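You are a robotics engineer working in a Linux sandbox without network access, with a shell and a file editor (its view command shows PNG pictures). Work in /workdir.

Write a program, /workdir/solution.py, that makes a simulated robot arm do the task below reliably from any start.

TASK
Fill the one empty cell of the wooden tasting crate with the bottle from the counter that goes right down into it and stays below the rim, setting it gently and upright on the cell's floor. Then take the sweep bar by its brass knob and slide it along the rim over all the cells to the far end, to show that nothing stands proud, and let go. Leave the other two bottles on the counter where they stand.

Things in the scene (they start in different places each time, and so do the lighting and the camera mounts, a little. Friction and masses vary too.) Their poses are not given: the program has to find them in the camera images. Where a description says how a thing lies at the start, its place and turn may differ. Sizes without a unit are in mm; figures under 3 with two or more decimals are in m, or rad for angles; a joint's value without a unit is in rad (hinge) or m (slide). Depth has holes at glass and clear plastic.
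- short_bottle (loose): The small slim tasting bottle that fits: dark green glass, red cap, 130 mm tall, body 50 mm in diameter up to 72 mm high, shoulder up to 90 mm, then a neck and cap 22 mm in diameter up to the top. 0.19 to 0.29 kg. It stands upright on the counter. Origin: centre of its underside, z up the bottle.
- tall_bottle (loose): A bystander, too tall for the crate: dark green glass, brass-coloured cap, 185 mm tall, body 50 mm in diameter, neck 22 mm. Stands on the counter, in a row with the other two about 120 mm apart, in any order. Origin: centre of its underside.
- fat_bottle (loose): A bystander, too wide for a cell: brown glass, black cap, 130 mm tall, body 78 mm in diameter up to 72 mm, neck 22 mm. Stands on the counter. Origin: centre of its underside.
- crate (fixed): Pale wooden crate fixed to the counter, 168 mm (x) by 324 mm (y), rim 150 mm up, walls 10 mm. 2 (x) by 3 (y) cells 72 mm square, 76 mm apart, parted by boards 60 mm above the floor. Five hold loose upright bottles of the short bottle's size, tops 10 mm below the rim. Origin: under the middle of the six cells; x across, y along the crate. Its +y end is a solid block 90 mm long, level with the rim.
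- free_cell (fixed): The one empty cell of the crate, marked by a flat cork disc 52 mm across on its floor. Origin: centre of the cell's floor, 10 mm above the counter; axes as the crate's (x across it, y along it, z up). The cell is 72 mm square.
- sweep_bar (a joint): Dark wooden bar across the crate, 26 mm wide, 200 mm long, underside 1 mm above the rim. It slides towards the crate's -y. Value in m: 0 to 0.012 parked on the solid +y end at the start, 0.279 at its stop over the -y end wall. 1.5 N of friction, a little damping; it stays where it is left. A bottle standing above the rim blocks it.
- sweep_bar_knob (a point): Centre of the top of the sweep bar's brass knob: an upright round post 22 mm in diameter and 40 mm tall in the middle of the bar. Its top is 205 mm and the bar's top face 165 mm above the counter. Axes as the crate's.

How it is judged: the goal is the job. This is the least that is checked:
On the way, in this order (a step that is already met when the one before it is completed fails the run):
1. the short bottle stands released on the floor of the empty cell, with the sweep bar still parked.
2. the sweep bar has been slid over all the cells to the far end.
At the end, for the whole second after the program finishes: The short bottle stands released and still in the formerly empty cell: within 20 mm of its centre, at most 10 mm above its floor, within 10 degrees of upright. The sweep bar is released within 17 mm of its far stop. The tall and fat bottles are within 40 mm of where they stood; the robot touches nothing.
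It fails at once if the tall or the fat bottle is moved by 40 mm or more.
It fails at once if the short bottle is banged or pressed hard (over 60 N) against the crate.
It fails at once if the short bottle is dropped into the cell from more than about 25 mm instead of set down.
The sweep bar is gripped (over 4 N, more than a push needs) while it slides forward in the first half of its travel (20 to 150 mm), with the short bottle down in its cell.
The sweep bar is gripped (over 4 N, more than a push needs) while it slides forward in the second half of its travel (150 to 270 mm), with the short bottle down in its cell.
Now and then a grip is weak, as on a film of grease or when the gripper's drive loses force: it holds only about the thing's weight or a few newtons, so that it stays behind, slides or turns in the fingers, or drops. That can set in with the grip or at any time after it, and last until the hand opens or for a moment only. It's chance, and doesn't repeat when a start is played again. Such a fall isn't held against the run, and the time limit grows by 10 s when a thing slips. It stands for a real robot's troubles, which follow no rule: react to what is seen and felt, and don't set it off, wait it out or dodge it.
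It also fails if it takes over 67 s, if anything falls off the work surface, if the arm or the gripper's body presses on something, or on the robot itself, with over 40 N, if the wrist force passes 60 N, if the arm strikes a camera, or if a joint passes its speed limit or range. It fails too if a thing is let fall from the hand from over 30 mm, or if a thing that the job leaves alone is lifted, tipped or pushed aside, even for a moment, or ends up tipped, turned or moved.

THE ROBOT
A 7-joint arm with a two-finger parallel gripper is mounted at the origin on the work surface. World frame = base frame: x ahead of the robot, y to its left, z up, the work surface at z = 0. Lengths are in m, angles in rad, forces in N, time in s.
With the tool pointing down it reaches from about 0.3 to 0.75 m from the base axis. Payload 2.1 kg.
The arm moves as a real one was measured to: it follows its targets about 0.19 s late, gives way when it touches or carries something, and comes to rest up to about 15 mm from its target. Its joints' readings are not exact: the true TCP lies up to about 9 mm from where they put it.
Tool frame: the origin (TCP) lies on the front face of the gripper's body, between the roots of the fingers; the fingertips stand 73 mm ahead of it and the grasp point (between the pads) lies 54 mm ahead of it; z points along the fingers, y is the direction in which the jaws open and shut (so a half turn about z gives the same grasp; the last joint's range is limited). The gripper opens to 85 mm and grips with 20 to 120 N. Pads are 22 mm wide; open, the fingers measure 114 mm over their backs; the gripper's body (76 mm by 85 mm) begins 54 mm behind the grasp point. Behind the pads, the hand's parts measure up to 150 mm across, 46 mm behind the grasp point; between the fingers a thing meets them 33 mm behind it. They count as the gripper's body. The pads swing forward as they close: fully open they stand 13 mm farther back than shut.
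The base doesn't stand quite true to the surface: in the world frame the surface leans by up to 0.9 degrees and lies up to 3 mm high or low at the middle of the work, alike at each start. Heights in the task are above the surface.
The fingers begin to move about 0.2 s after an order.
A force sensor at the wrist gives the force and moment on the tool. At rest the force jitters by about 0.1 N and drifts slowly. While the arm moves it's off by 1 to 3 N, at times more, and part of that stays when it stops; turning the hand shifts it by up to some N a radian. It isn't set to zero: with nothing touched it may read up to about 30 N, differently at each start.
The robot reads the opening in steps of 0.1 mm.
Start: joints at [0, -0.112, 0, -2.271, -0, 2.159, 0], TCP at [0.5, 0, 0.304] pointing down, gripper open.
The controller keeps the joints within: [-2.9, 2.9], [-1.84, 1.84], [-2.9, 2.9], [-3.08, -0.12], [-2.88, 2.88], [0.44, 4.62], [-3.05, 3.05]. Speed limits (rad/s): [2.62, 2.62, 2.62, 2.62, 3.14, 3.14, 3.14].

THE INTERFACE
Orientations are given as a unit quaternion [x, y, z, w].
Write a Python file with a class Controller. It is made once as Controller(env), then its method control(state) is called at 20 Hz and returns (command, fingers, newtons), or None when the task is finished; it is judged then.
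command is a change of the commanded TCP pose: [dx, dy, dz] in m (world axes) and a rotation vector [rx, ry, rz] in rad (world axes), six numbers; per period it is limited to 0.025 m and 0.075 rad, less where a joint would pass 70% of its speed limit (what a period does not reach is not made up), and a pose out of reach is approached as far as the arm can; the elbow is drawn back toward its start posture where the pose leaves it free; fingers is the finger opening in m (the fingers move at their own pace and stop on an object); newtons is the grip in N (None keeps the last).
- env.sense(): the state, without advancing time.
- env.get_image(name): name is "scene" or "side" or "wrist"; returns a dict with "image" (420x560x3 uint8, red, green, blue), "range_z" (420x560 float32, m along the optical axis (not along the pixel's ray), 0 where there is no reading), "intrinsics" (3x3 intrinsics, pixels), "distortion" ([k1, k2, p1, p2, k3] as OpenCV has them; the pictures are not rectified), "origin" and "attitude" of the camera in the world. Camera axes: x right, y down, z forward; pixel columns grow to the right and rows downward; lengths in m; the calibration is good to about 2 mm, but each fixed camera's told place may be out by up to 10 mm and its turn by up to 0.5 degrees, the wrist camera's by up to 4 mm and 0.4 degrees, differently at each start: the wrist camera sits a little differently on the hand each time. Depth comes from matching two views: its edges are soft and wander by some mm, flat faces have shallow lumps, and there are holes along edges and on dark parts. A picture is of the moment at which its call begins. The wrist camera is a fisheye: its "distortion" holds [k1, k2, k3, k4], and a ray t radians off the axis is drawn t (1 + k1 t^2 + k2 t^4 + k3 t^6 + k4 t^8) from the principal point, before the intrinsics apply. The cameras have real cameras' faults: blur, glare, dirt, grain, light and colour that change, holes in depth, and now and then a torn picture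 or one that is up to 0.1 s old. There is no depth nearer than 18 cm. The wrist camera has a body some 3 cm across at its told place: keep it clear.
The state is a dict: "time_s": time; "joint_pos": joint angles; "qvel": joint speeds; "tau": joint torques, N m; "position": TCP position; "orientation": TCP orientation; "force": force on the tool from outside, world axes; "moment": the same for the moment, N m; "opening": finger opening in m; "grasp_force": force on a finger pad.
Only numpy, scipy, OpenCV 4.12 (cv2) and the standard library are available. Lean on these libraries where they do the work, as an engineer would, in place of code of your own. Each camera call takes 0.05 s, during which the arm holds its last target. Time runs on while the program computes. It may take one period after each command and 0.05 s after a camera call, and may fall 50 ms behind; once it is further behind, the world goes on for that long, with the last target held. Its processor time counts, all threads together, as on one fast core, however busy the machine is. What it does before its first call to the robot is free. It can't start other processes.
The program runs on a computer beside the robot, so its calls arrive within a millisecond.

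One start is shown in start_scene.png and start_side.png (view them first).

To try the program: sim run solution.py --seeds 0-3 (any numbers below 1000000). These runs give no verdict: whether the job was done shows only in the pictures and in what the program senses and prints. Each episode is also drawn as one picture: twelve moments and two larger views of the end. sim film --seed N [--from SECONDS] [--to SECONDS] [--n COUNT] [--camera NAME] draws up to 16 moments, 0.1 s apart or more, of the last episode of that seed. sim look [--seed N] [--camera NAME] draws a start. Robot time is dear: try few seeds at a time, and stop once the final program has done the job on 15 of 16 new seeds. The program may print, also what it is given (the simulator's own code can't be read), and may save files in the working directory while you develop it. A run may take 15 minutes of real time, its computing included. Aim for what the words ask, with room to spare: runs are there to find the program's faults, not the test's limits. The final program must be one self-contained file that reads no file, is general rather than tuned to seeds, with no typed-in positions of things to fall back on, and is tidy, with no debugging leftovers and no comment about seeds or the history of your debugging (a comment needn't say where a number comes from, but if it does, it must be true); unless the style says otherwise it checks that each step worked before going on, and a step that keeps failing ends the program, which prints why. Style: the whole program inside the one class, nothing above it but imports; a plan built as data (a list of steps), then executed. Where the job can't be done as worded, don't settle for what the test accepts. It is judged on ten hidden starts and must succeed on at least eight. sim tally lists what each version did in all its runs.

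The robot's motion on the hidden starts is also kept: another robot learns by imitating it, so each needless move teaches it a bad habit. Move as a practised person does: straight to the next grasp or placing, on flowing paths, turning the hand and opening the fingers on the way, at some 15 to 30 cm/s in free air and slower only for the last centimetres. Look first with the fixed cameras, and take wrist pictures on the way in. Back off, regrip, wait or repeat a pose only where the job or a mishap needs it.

View /workdir/start_scene.png

View /workdir/start_side.png

```bash
cd /workdir; ls -la; sim --help; sim run --help; sim look --help; sim film --help; nproc; python3 -c "import cv2,scipy,numpy;print(cv2.__version__,scipy.__version__,numpy.__version__)"; python3 -c "import matplotlib"
```

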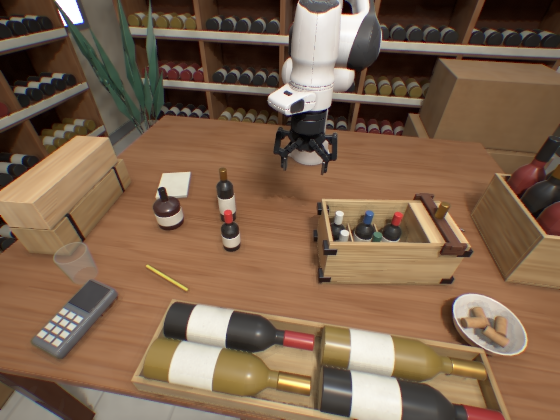

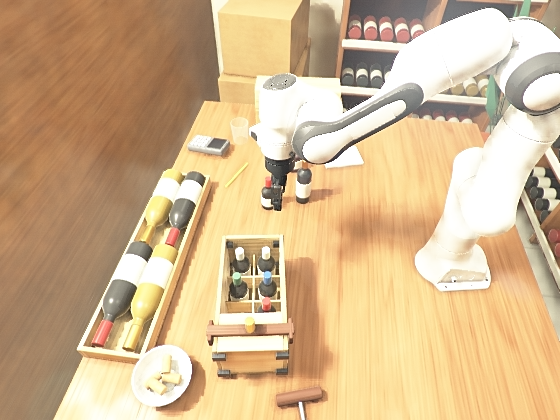

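```text
total 608
drwxr-xr-x  3 agent agent   4096 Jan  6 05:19 .
drwxr-xr-x 23 root  root    4096 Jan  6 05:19 ..
drwxr-xr-x  2 agent agent   4096 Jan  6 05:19 pics
-rw-r--r--  1 agent agent 294329 Jan  1  1970 start_scene.png
-rw-r--r--  1 agent agent 311601 Jan  1  1970 start_side.png
usage: sim [-h] {run,look,film,tally} ...

positional arguments:
  {run,look,film,tally}

options:
  -h, --help            show this help message and exit
usage: sim run [-h] [--seeds SEEDS] [--film] program

positional arguments:
  program

options:
  -h, --help     show this help message and exit
  --seeds SEEDS
  --film
usage: sim look [-h] [--seed SEED] [--camera CAMERA]

options:
  -h, --help       show this help message and exit
  --seed SEED
  --camera CAMERA
usage: sim film [-h] [--seed SEED] [--from START] [--to STOP] [--n N]
                [--camera CAMERA]

options:
  -h, --help       show this help message and exit
  --seed SEED
  --from START
  --to STOP
  --n N
  --camera CAMERA
4
4.12.0 1.16.1 2.3.5
Traceback (most recent call last):
  File "<string>", line 1, in <module>
    import matplotlib
ModuleNotFoundError: No module named 'matplotlib'
```

```bash
cd /workdir; mkdir -p data; cat > cap.py <<'E'
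import numpy as np, pickle, os, time
class Controller:
    def __init__(s, env):
        s.env=env
    def control(s, st):
        d={n:s.env.get_image(n) for n in ("scene","side","wrist")}
        d['state']=st
        k=len(os.listdir('/workdir/data'))
        pickle.dump(d,open('/workdir/data/c%d_%d.pkl'%(k,os.getpid()),'wb'))
        print(k,os.getpid(),st)
        for n in ("scene","side","wrist"):
            print(n,{a:b for a,b in d[n].items() if a not in('image','range_z')})
        return None
E
time sim run cap.py --seeds 0-3; ls data pics; sim tally
```

```text
seed 0: ran (1.45 s)
  peaks (forces smoothed over 0.04 s; joint_speed as a share of its limit): {'wrist_N': 0.03, 'joint_speed': 0.0}
  printed:
    0 866 {'time_s': 0.0, 'joint_pos': array([-3.35853214e-06, -1.07024872e-01,  6.41088055e-06, -2.27056271e+00,
           -1.26400895e-07,  2.15896436e+00,  6.31655181e-06]), 'qvel': array([-1.66313130e-03, -7.06662447e-04, -8.79567878e-04, -8.15034231e-05,
            8.83223206e-04,  2.31993292e-03,  6.77556193e-04]), 'tau': array([ -0.1550538 , -27.3876572 ,  -0.27103134,  23.23245954,
             0.6545754 ,   2.5053771 ,   0.04974359]), 'position': array([4.99903208e-01, 1.47043614e-06, 3.01714276e-01]), 'orientation': array([ 9.99997385e-01, -1.61603479e-06, -2.28674083e-03,  4.05576400e-07]), 'force': array([  4.54001567,   8.81132722, -14.76442143]), 'moment': array([ 0.15995511, -0.12301473, -0.02769666]), 'grasp_force': 0.0, 'opening': 0.08541}
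    scene {'intrinsics': array([[287.7,   0. , 279.5],
           [  0. , 287.7, 209.5],
           [  0. ,   0. ,   1. ]]), 'distortion': array([-0.0076,  0.0103,  0.    ,  0.    ,  0.    ]), 'origin': array([1.07428981, 0.03013969, 0.63596439]), 'attitude': array([ 0.58864416,  0.69312933, -0.311666  , -0.27556139])}
    side {'intrinsics': array([[378.09916667,   0.        , 283.57166667],
           [  0.        , 377.62083333, 209.75083333],
           [  0.        ,   0.        ,   1.        ]]), 'distortion': array([-0.0562 ,  0.06441,  0.0006 ,  0.00081, -0.02084]), 'origin': array([0.40973812, 0.70918718, 0.96466555]), 'attitude': array([-0.07381366,  0.92719255, -0.36675178,  0.01893806])}
    wrist {'intrinsics': array([[366.8875,   0.    , 279.5   ],
           [  0.    , 366.625 , 209.5   ],
           [  0.    ,   0.    ,   1.    ]]), 'distortion': array([-0.012,  0.   ,  0.   ,  0.   ]), 'origin': array([0.4164016 , 0.02310566, 0.37181332]), 'attitude': array([0.69773251, 0.69774309, 0.11486673, 0.11458429])}
seed 1: ran (1.45 s)
  peaks (forces smoothed over 0.04 s; joint_speed as a share of its limit): {'wrist_N': 0.03, 'joint_speed': 0.0}
  printed:
    2 873 {'time_s': 0.0, 'joint_pos': array([ 6.17918355e-07, -1.07021228e-01,  8.65367009e-07, -2.27056667e+00,
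            9.96897502e-07,  2.15897488e+00, -1.54319300e-06]), 'qvel': array([-0.00142804, -0.00010962,  0.00218765,  0.00130928,  0.00108503,
            0.00109963,  0.00113814]), 'tau': array([ -0.15290287, -27.37165229,  -0.2633372 ,  23.25151161,
             0.66883238,   2.51152411,   0.049493  ]), 'position': array([4.99903881e-01, 8.59801290e-07, 3.01711582e-01]), 'orientation': array([ 9.99997389e-01,  1.23314456e-06, -2.28528305e-03, -3.67908926e-07]), 'force': array([ 1.33575113, -8.33919414, -3.80556256]), 'moment': array([-0.01889946,  0.03847537, -0.12071173]), 'grasp_force': 0.0, 'opening': 0.08541}
    scene {'intrinsics': array([[287.7,   0. , 279.5],
           [  0. , 287.7, 209.5],
           [  0. ,   0. ,   1. ]]), 'distortion': array([-0.0076,  0.0103,  0.    ,  0.    ,  0.    ]), 'origin': array([1.07911285, 0.00784729, 0.59518922]), 'attitude': array([ 0.60200859,  0.672986  , -0.31532621, -0.29196727])}
    side {'intrinsics': array([[378.09916667,   0.        , 283.57166667],
           [  0.        , 377.62083333, 209.75083333],
           [  0.        ,   0.        ,   1.        ]]), 'distortion': array([-0.0562 ,  0.06441,  0.0006 ,  0.00081, -0.02084]), 'origin': array([0.40910104, 0.7233568 , 0.98071496]), 'attitude': array([-0.05121142,  0.92936982, -0.36464528,  0.02613325])}
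    wrist {'intrinsics': array([[366.8875,   0.    , 279.5   ],
           [  0.    , 366.625 , 209.5   ],
           [  0.    ,   0.    ,   1.    ]]), 'distortion': array([-0.012,  0.   ,  0.   ,  0.   ]), 'origin': array([0.4164011 , 0.02310453, 0.37181837]), 'attitude': array([0.69773251, 0.69774309, 0.11486673, 0.11458429])}
seed 2: ran (1.45 s)
  peaks (forces smoothed over 0.04 s; joint_speed as a share of its limit): {'wrist_N': 0.03, 'joint_speed': 0.0}
  printed:
    3 870 {'time_s': 0.0, 'joint_pos': array([ 5.97021360e-06, -1.07021091e-01,  3.42285907e-06, -2.27056309e+00,
           -3.32938522e-06,  2.15897807e+00,  1.10687330e-06]), 'qvel': array([ 0.0009467 ,  0.00053182,  0.00141531, -0.00125354,  0.00088657,
            0.00027932,  0.00064119]), 'tau': array([ -0.15534253, -27.38634298,  -0.28725781,  23.23228497,
             0.65896012,   2.50646334,   0.03243174]), 'position': array([4.99905812e-01, 4.26140378e-06, 3.01713412e-01]), 'orientation': array([ 9.99997396e-01,  5.05969157e-06, -2.28196236e-03,  1.57759823e-06]), 'force': array([ -0.33868158,  -3.22782363, -12.65421997]), 'moment': array([ 0.22034769, -0.01606437, -0.00417278]), 'grasp_force': 0.0, 'opening': 0.08541}
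    scene {'intrinsics': array([[287.7,   0. , 279.5],
           [  0. , 287.7, 209.5],
           [  0. ,   0. ,   1. ]]), 'distortion': array([-0.0076,  0.0103,  0.    ,  0.    ,  0.    ]), 'origin': array([1.09166639, 0.04100489, 0.61685553]), 'attitude': array([ 0.58581204,  0.69144292, -0.32602912, -0.26913929])}
    side {'intrinsics': array([[378.09916667,   0.        , 283.57166667],
           [  0.        , 377.62083333, 209.75083333],
           [  0.        ,   0.        ,   1.        ]]), 'distortion': array([-0.0562 ,  0.06441,  0.0006 ,  0.00081, -0.02084]), 'origin': array([0.4073232 , 0.72877777, 1.00365638]), 'attitude': array([-0.07241357,  0.92824571, -0.36383172,  0.02725163])}
    wrist {'intrinsics': array([[366.8875,   0.    , 279.5   ],
           [  0.    , 366.625 , 209.5   ],
           [  0.    ,   0.    ,   1.    ]]), 'distortion': array([-0.012,  0.   ,  0.   ,  0.   ]), 'origin': array([0.41640733, 0.02310338, 0.37182474]), 'attitude': array([0.69773251, 0.69774309, 0.11486673, 0.11458429])}
seed 3: ran (1.45 s)
  peaks (forces smoothed over 0.04 s; joint_speed as a share of its limit): {'wrist_N': 0.03, 'joint_speed': 0.0}
  printed:
    1 872 {'time_s': 0.0, 'joint_pos': array([ 2.11353130e-06, -1.07021807e-01, -5.48796004e-07, -2.27056354e+00,
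            6.34877797e-06,  2.15897278e+00,  2.36076128e-06]), 'qvel': array([ 0.00010752,  0.00084911,  0.00013461, -0.00087923,  0.00010769,
           -0.00109887,  0.00043154]), 'tau': array([ -0.13909337, -27.37950833,  -0.27890182,  23.21766843,
             0.65854402,   2.51575299,   0.0528333 ]), 'position': array([4.99904574e-01, 1.57321120e-06, 3.01713105e-01]), 'orientation': array([ 9.99997391e-01, -2.16369698e-06, -2.28447327e-03, -2.66173764e-06]), 'force': array([ 4.14047963, -0.04869369,  0.32407705]), 'moment': array([-0.00546417, -0.06182011, -0.00157199]), 'grasp_force': 0.0, 'opening': 0.08541}
    scene {'intrinsics': array([[287.7,   0. , 279.5],
           [  0. , 287.7, 209.5],
           [  0. ,   0. ,   1. ]]), 'distortion': array([-0.0076,  0.0103,  0.    ,  0.    ,  0.    ]), 'origin': array([1.09279695, 0.02506793, 0.61925616]), 'attitude': array([ 0.59220472,  0.68775636, -0.31890891, -0.2730968 ])}
    side {'intrinsics': array([[378.09916667,   0.        , 283.57166667],
           [  0.        , 377.62083333, 209.75083333],
           [  0.        ,   0.        ,   1.        ]]), 'distortion': array([-0.0562 ,  0.06441,  0.0006 ,  0.00081, -0.02084]), 'origin': array([0.38920244, 0.73686221, 0.96744541]), 'attitude': array([-0.0676587 ,  0.92108763, -0.38269958,  0.02368347])}
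    wrist {'intrinsics': array([[366.8875,   0.    , 279.5   ],
           [  0.    , 366.625 , 209.5   ],
           [  0.    ,   0.    ,   1.    ]]), 'distortion': array([-0.012,  0.   ,  0.   ,  0.   ]), 'origin': array([0.41640338, 0.023105  , 0.37181657]), 'attitude': array([0.69773251, 0.69774309, 0.11486673, 0.11458429])}
4 run
data:
c0_866.pkl
c1_872.pkl
c2_873.pkl
c3_870.pkl

pics:
version 1, cap.py: 4 runs, on seeds 0-3; peak wrist force 0 N, highest fall 0 mm, largest shift of a thing to be left alone 0 mm
The program as it stands hasn't run.

real	0m5.410s
user	0m0.025s
sys	0m0.007s
```

```bash
cd /workdir; sim run cap.py --seeds 4-11 >/dev/null; cat > v.py <<'E'
import pickle,glob,cv2,numpy as np,sys
fs=sorted(glob.glob('data/c*.pkl'),key=lambda f:int(f.split('/c')[1].split('_')[0]))
for j in range(0,len(fs),4):
    rows=[]
    for f in fs[j:j+4]:
        d=pickle.load(open(f,'rb'))
        rows.append(np.hstack([d[n]['image'][...,::-1] for n in('scene','side','wrist')]))
    cv2.imwrite('pics/a%d.png'%(j//4),np.vstack(rows))
d=pickle.load(open(fs[0],'rb'))
r=[]
for n in('scene','side','wrist'):
    z=d[n]['range_z'];lo,hi=(0.2,0.6) if n=='wrist' else (0.5,1.4)
    c=cv2.applyColorMap(np.clip((z-lo)/(hi-lo)*255,0,255).astype('u1'),cv2.COLORMAP_TURBO);c[z==0]=0
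    r.append(np.vstack([d[n]['image'][...,::-1],c]))
cv2.imwrite('pics/d.png',np.hstack(r))
E
python3 v.py; ls data
```

View /workdir/pics/a0.png

View /workdir/pics/d.png

```text
c0_866.pkl
c10_2170.pkl
c11_2176.pkl
c1_872.pkl
c2_873.pkl
c3_870.pkl
c4_1559.pkl
c5_1563.pkl
c6_1561.pkl
c7_1558.pkl
c8_2171.pkl
c9_2179.pkl
```

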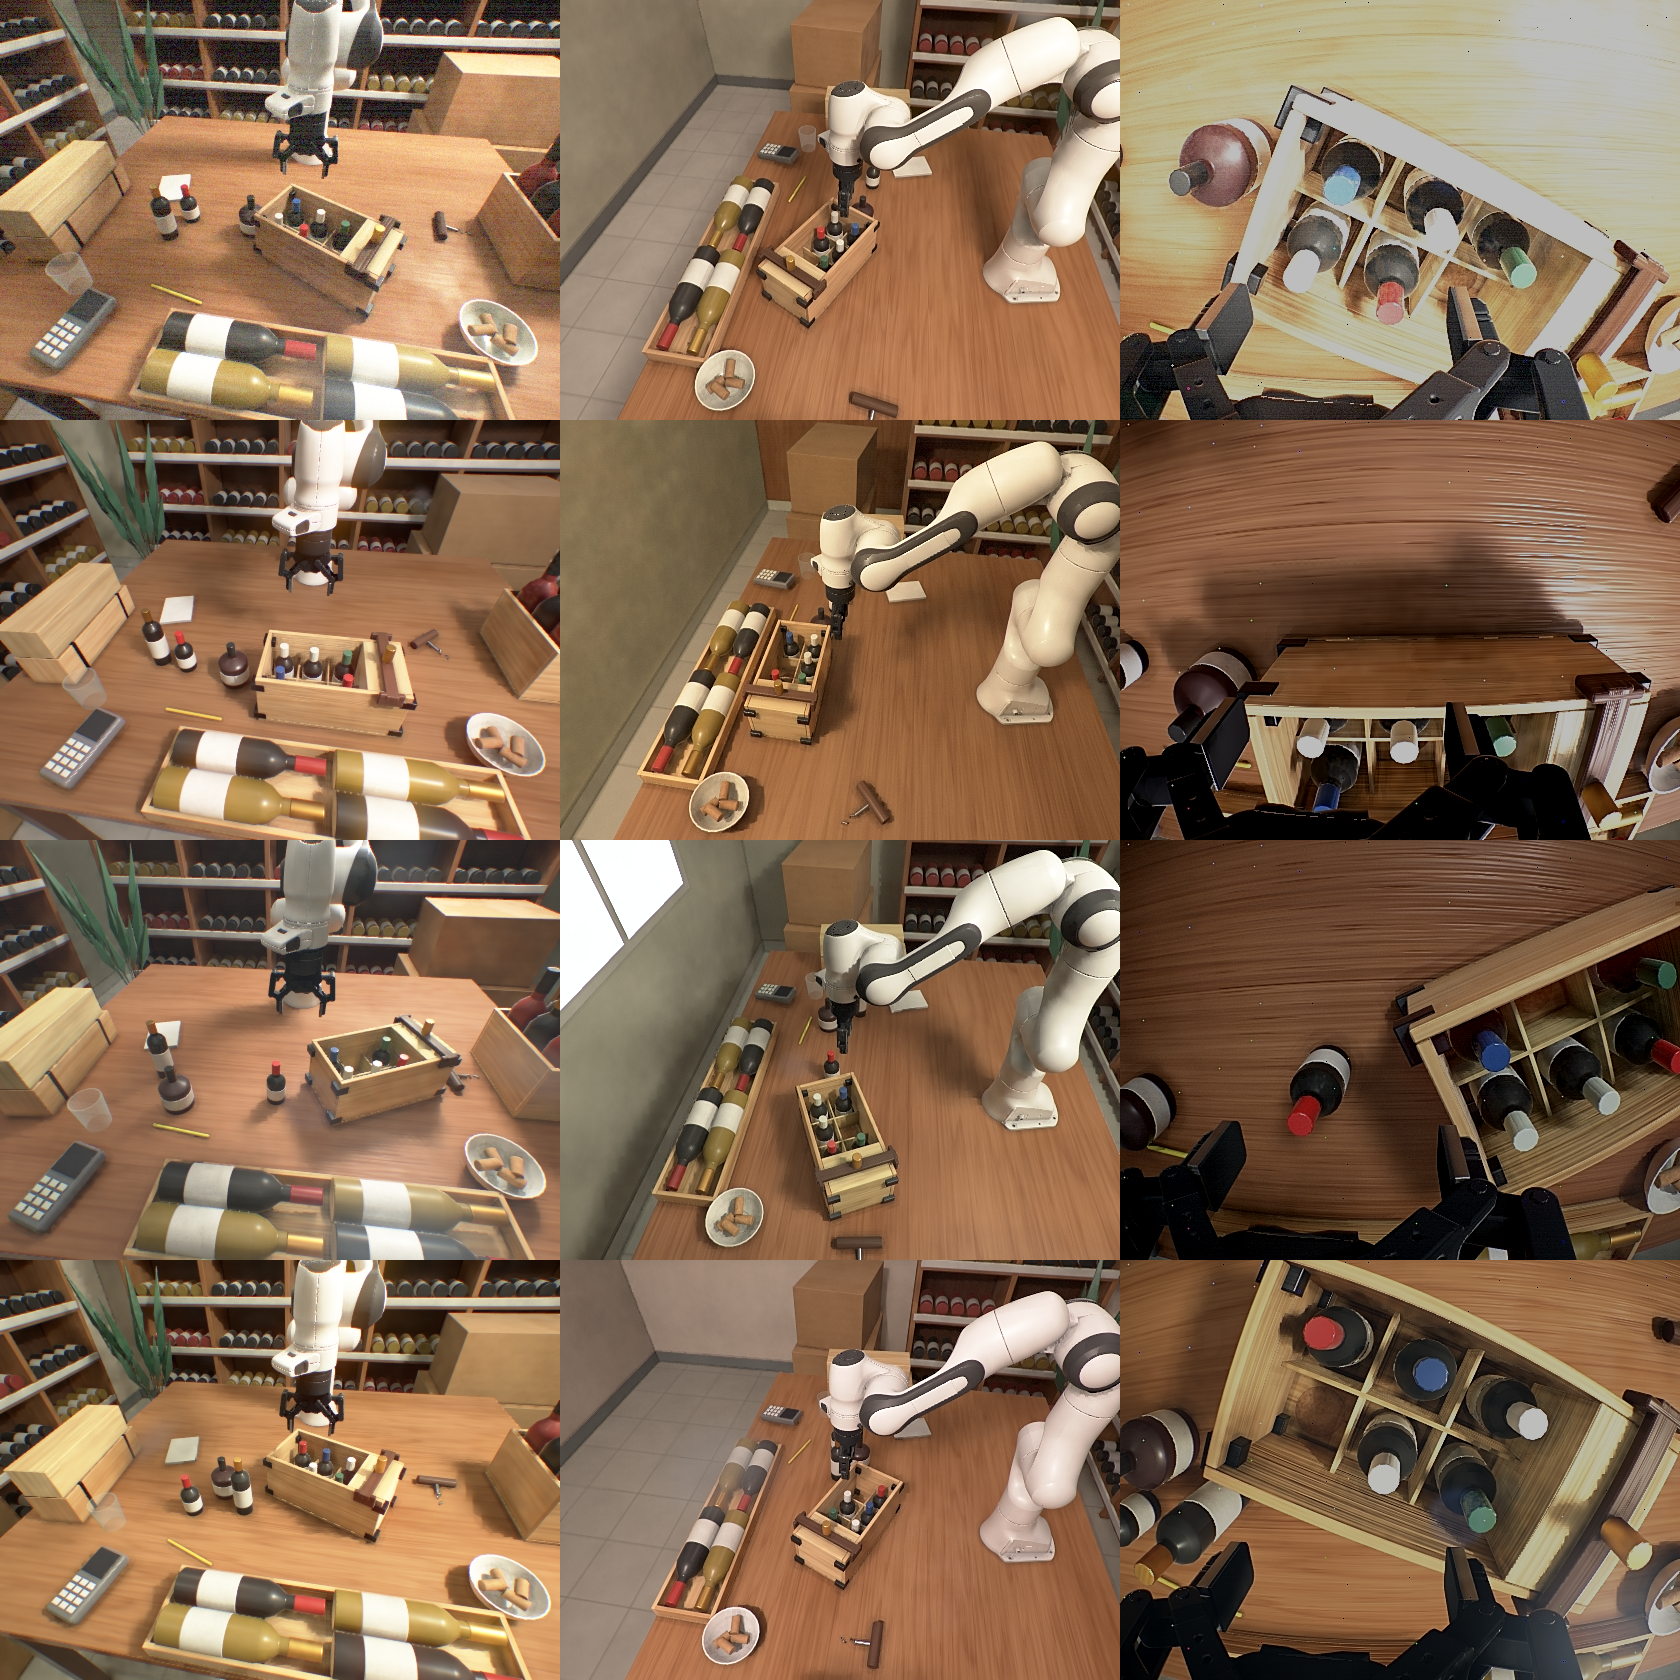

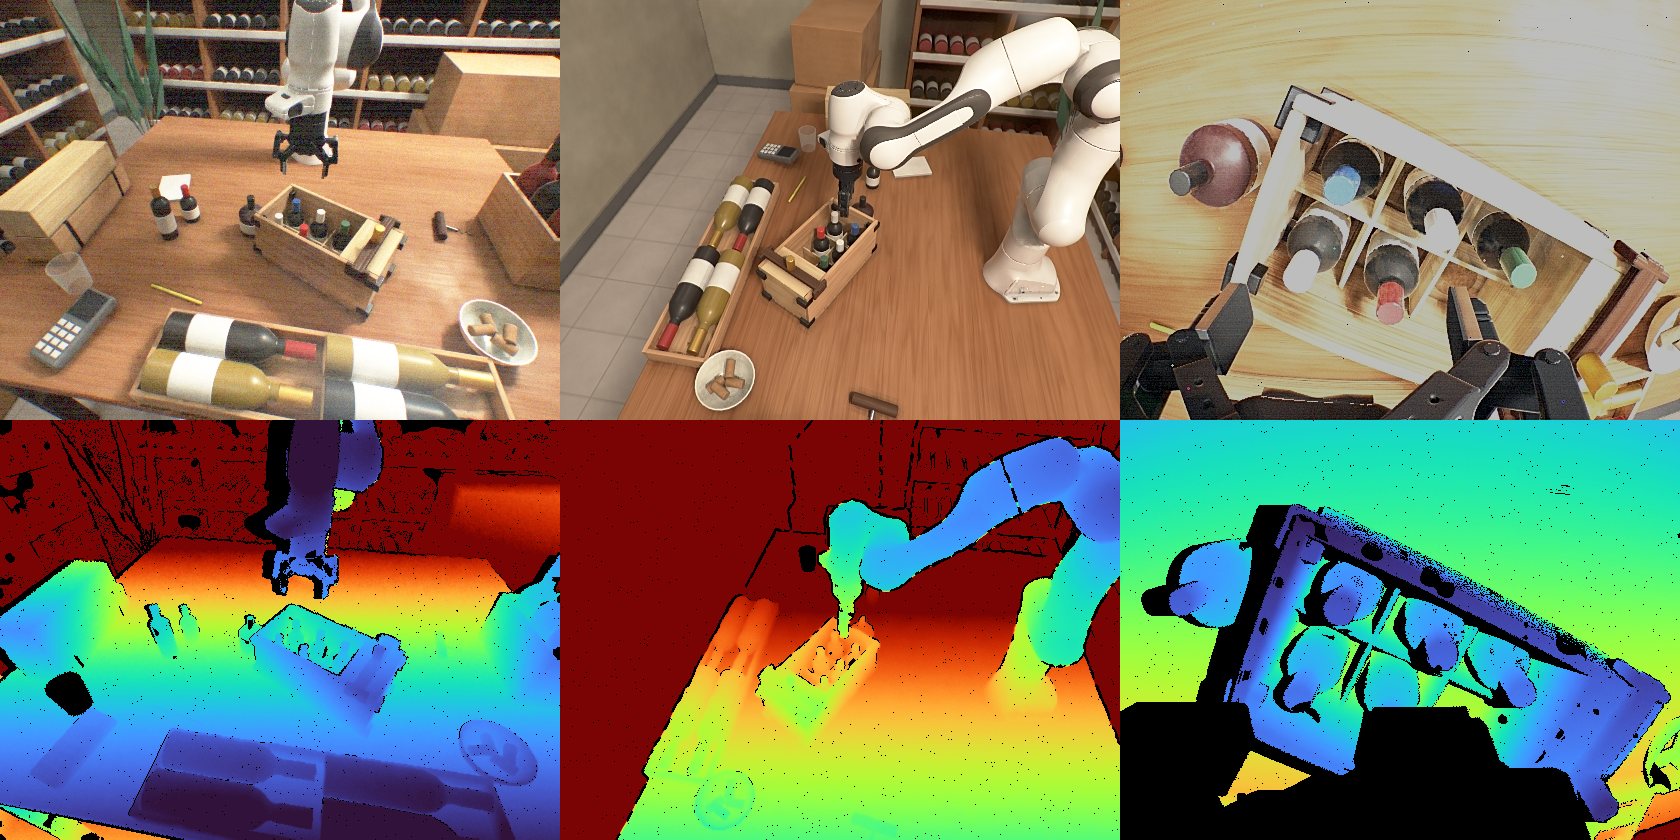

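```bash
cd /workdir; cat > common.py <<'E'
import pickle,glob,cv2,numpy as np
from scipy.spatial.transform import Rotation as Rot
fs=sorted(glob.glob('data/c*.pkl'),key=lambda f:int(f.split('/c')[1].split('_')[0]))
def rays(im,fish):
    h,w=im['range_z'].shape
    uv=np.stack(np.meshgrid(np.arange(w),np.arange(h)),-1).reshape(-1,1,2).astype('f4')
    if fish: n=cv2.fisheye.undistortPoints(uv,im['intrinsics'],im['distortion'])
    else: n=cv2.undistortPoints(uv,im['intrinsics'],im['distortion'])
    return np.dstack([n.reshape(h,w,2),np.ones((h,w))])
def cloud(im,fish):
    p=rays(im,fish)*im['range_z'][...,None]
    return p@Rot.from_quat(im['attitude']).as_matrix().T+im['origin'], im['range_z']>0
def top(P,x0=.25,x1=.85,y0=-.45,y1=.45,res=.002,zmax=.22):
    m=(P[:,0]>x0)&(P[:,0]<x1)&(P[:,1]>y0)&(P[:,1]<y1)&(P[:,2]<zmax)
    P=P[m];H=np.full((int((x1-x0)/res)+1,int((y1-y0)/res)+1),-1.)
    np.maximum.at(H,(((P[:,0]-x0)/res).astype(int),((P[:,1]-y0)/res).astype(int)),P[:,2])
    c=cv2.applyColorMap(np.clip((H+.01)/.23*255,0,255).astype('u1'),cv2.COLORMAP_TURBO);c[H==-1]=0
    return c
E
cat > v2.py <<'E'
from common import *
rows=[]
for f in fs[:4]:
    d=pickle.load(open(f,'rb'));r=[]
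    for n in('scene','side','wrist'):
        P,m=cloud(d[n],n=='wrist');r.append(top(P[m],x0=.3,x1=.8,y0=-.4,y1=.4,res=.0014))
        Q=P[m];Q=Q[(abs(Q[:,2])<.02)&(abs(Q[:,0]-.5)<.25)&(abs(Q[:,1])<.35)]
        for t in(.02,.006,.004,.003):
            A=np.c_[Q[:,0]-.5,Q[:,1],np.ones(len(Q))];c=np.linalg.lstsq(A,Q[:,2],rcond=None)[0];e=Q[:,2]-A@c;Q=Q[abs(e)<t]
        print(f,n,c.round(4),e.std().round(4))
    rows.append(np.hstack(r))
cv2.imwrite('pics/t.png',np.vstack(rows))
E
python3 v2.py
```

View /workdir/pics/t.png

View /workdir/pics/a1.png

View /workdir/pics/a2.png

```text
data/c0_866.pkl scene [-0.0089  0.011   0.0073] 0.0017
data/c0_866.pkl side [-0.01    0.0086 -0.0109] 0.0018
data/c0_866.pkl wrist [ 0.008  -0.0011  0.0041] 0.0009
data/c1_872.pkl scene [-0.0002  0.0022 -0.0039] 0.0018
data/c1_872.pkl side [-0.0001 -0.0037  0.0044] 0.0018
data/c1_872.pkl wrist [0.0087 0.0015 0.0038] 0.0009
data/c2_873.pkl scene [-0.0023  0.0078 -0.004 ] 0.0017
data/c2_873.pkl side [-0.0066  0.0029 -0.0025] 0.0018
data/c2_873.pkl wrist [0.0083 0.003  0.0025] 0.0008
data/c3_870.pkl scene [-0.004   0.0123 -0.0057] 0.0017
data/c3_870.pkl side [ 0.0038  0.0088 -0.0035] 0.0018
data/c3_870.pkl wrist [0.0063 0.0078 0.0011] 0.0009
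```

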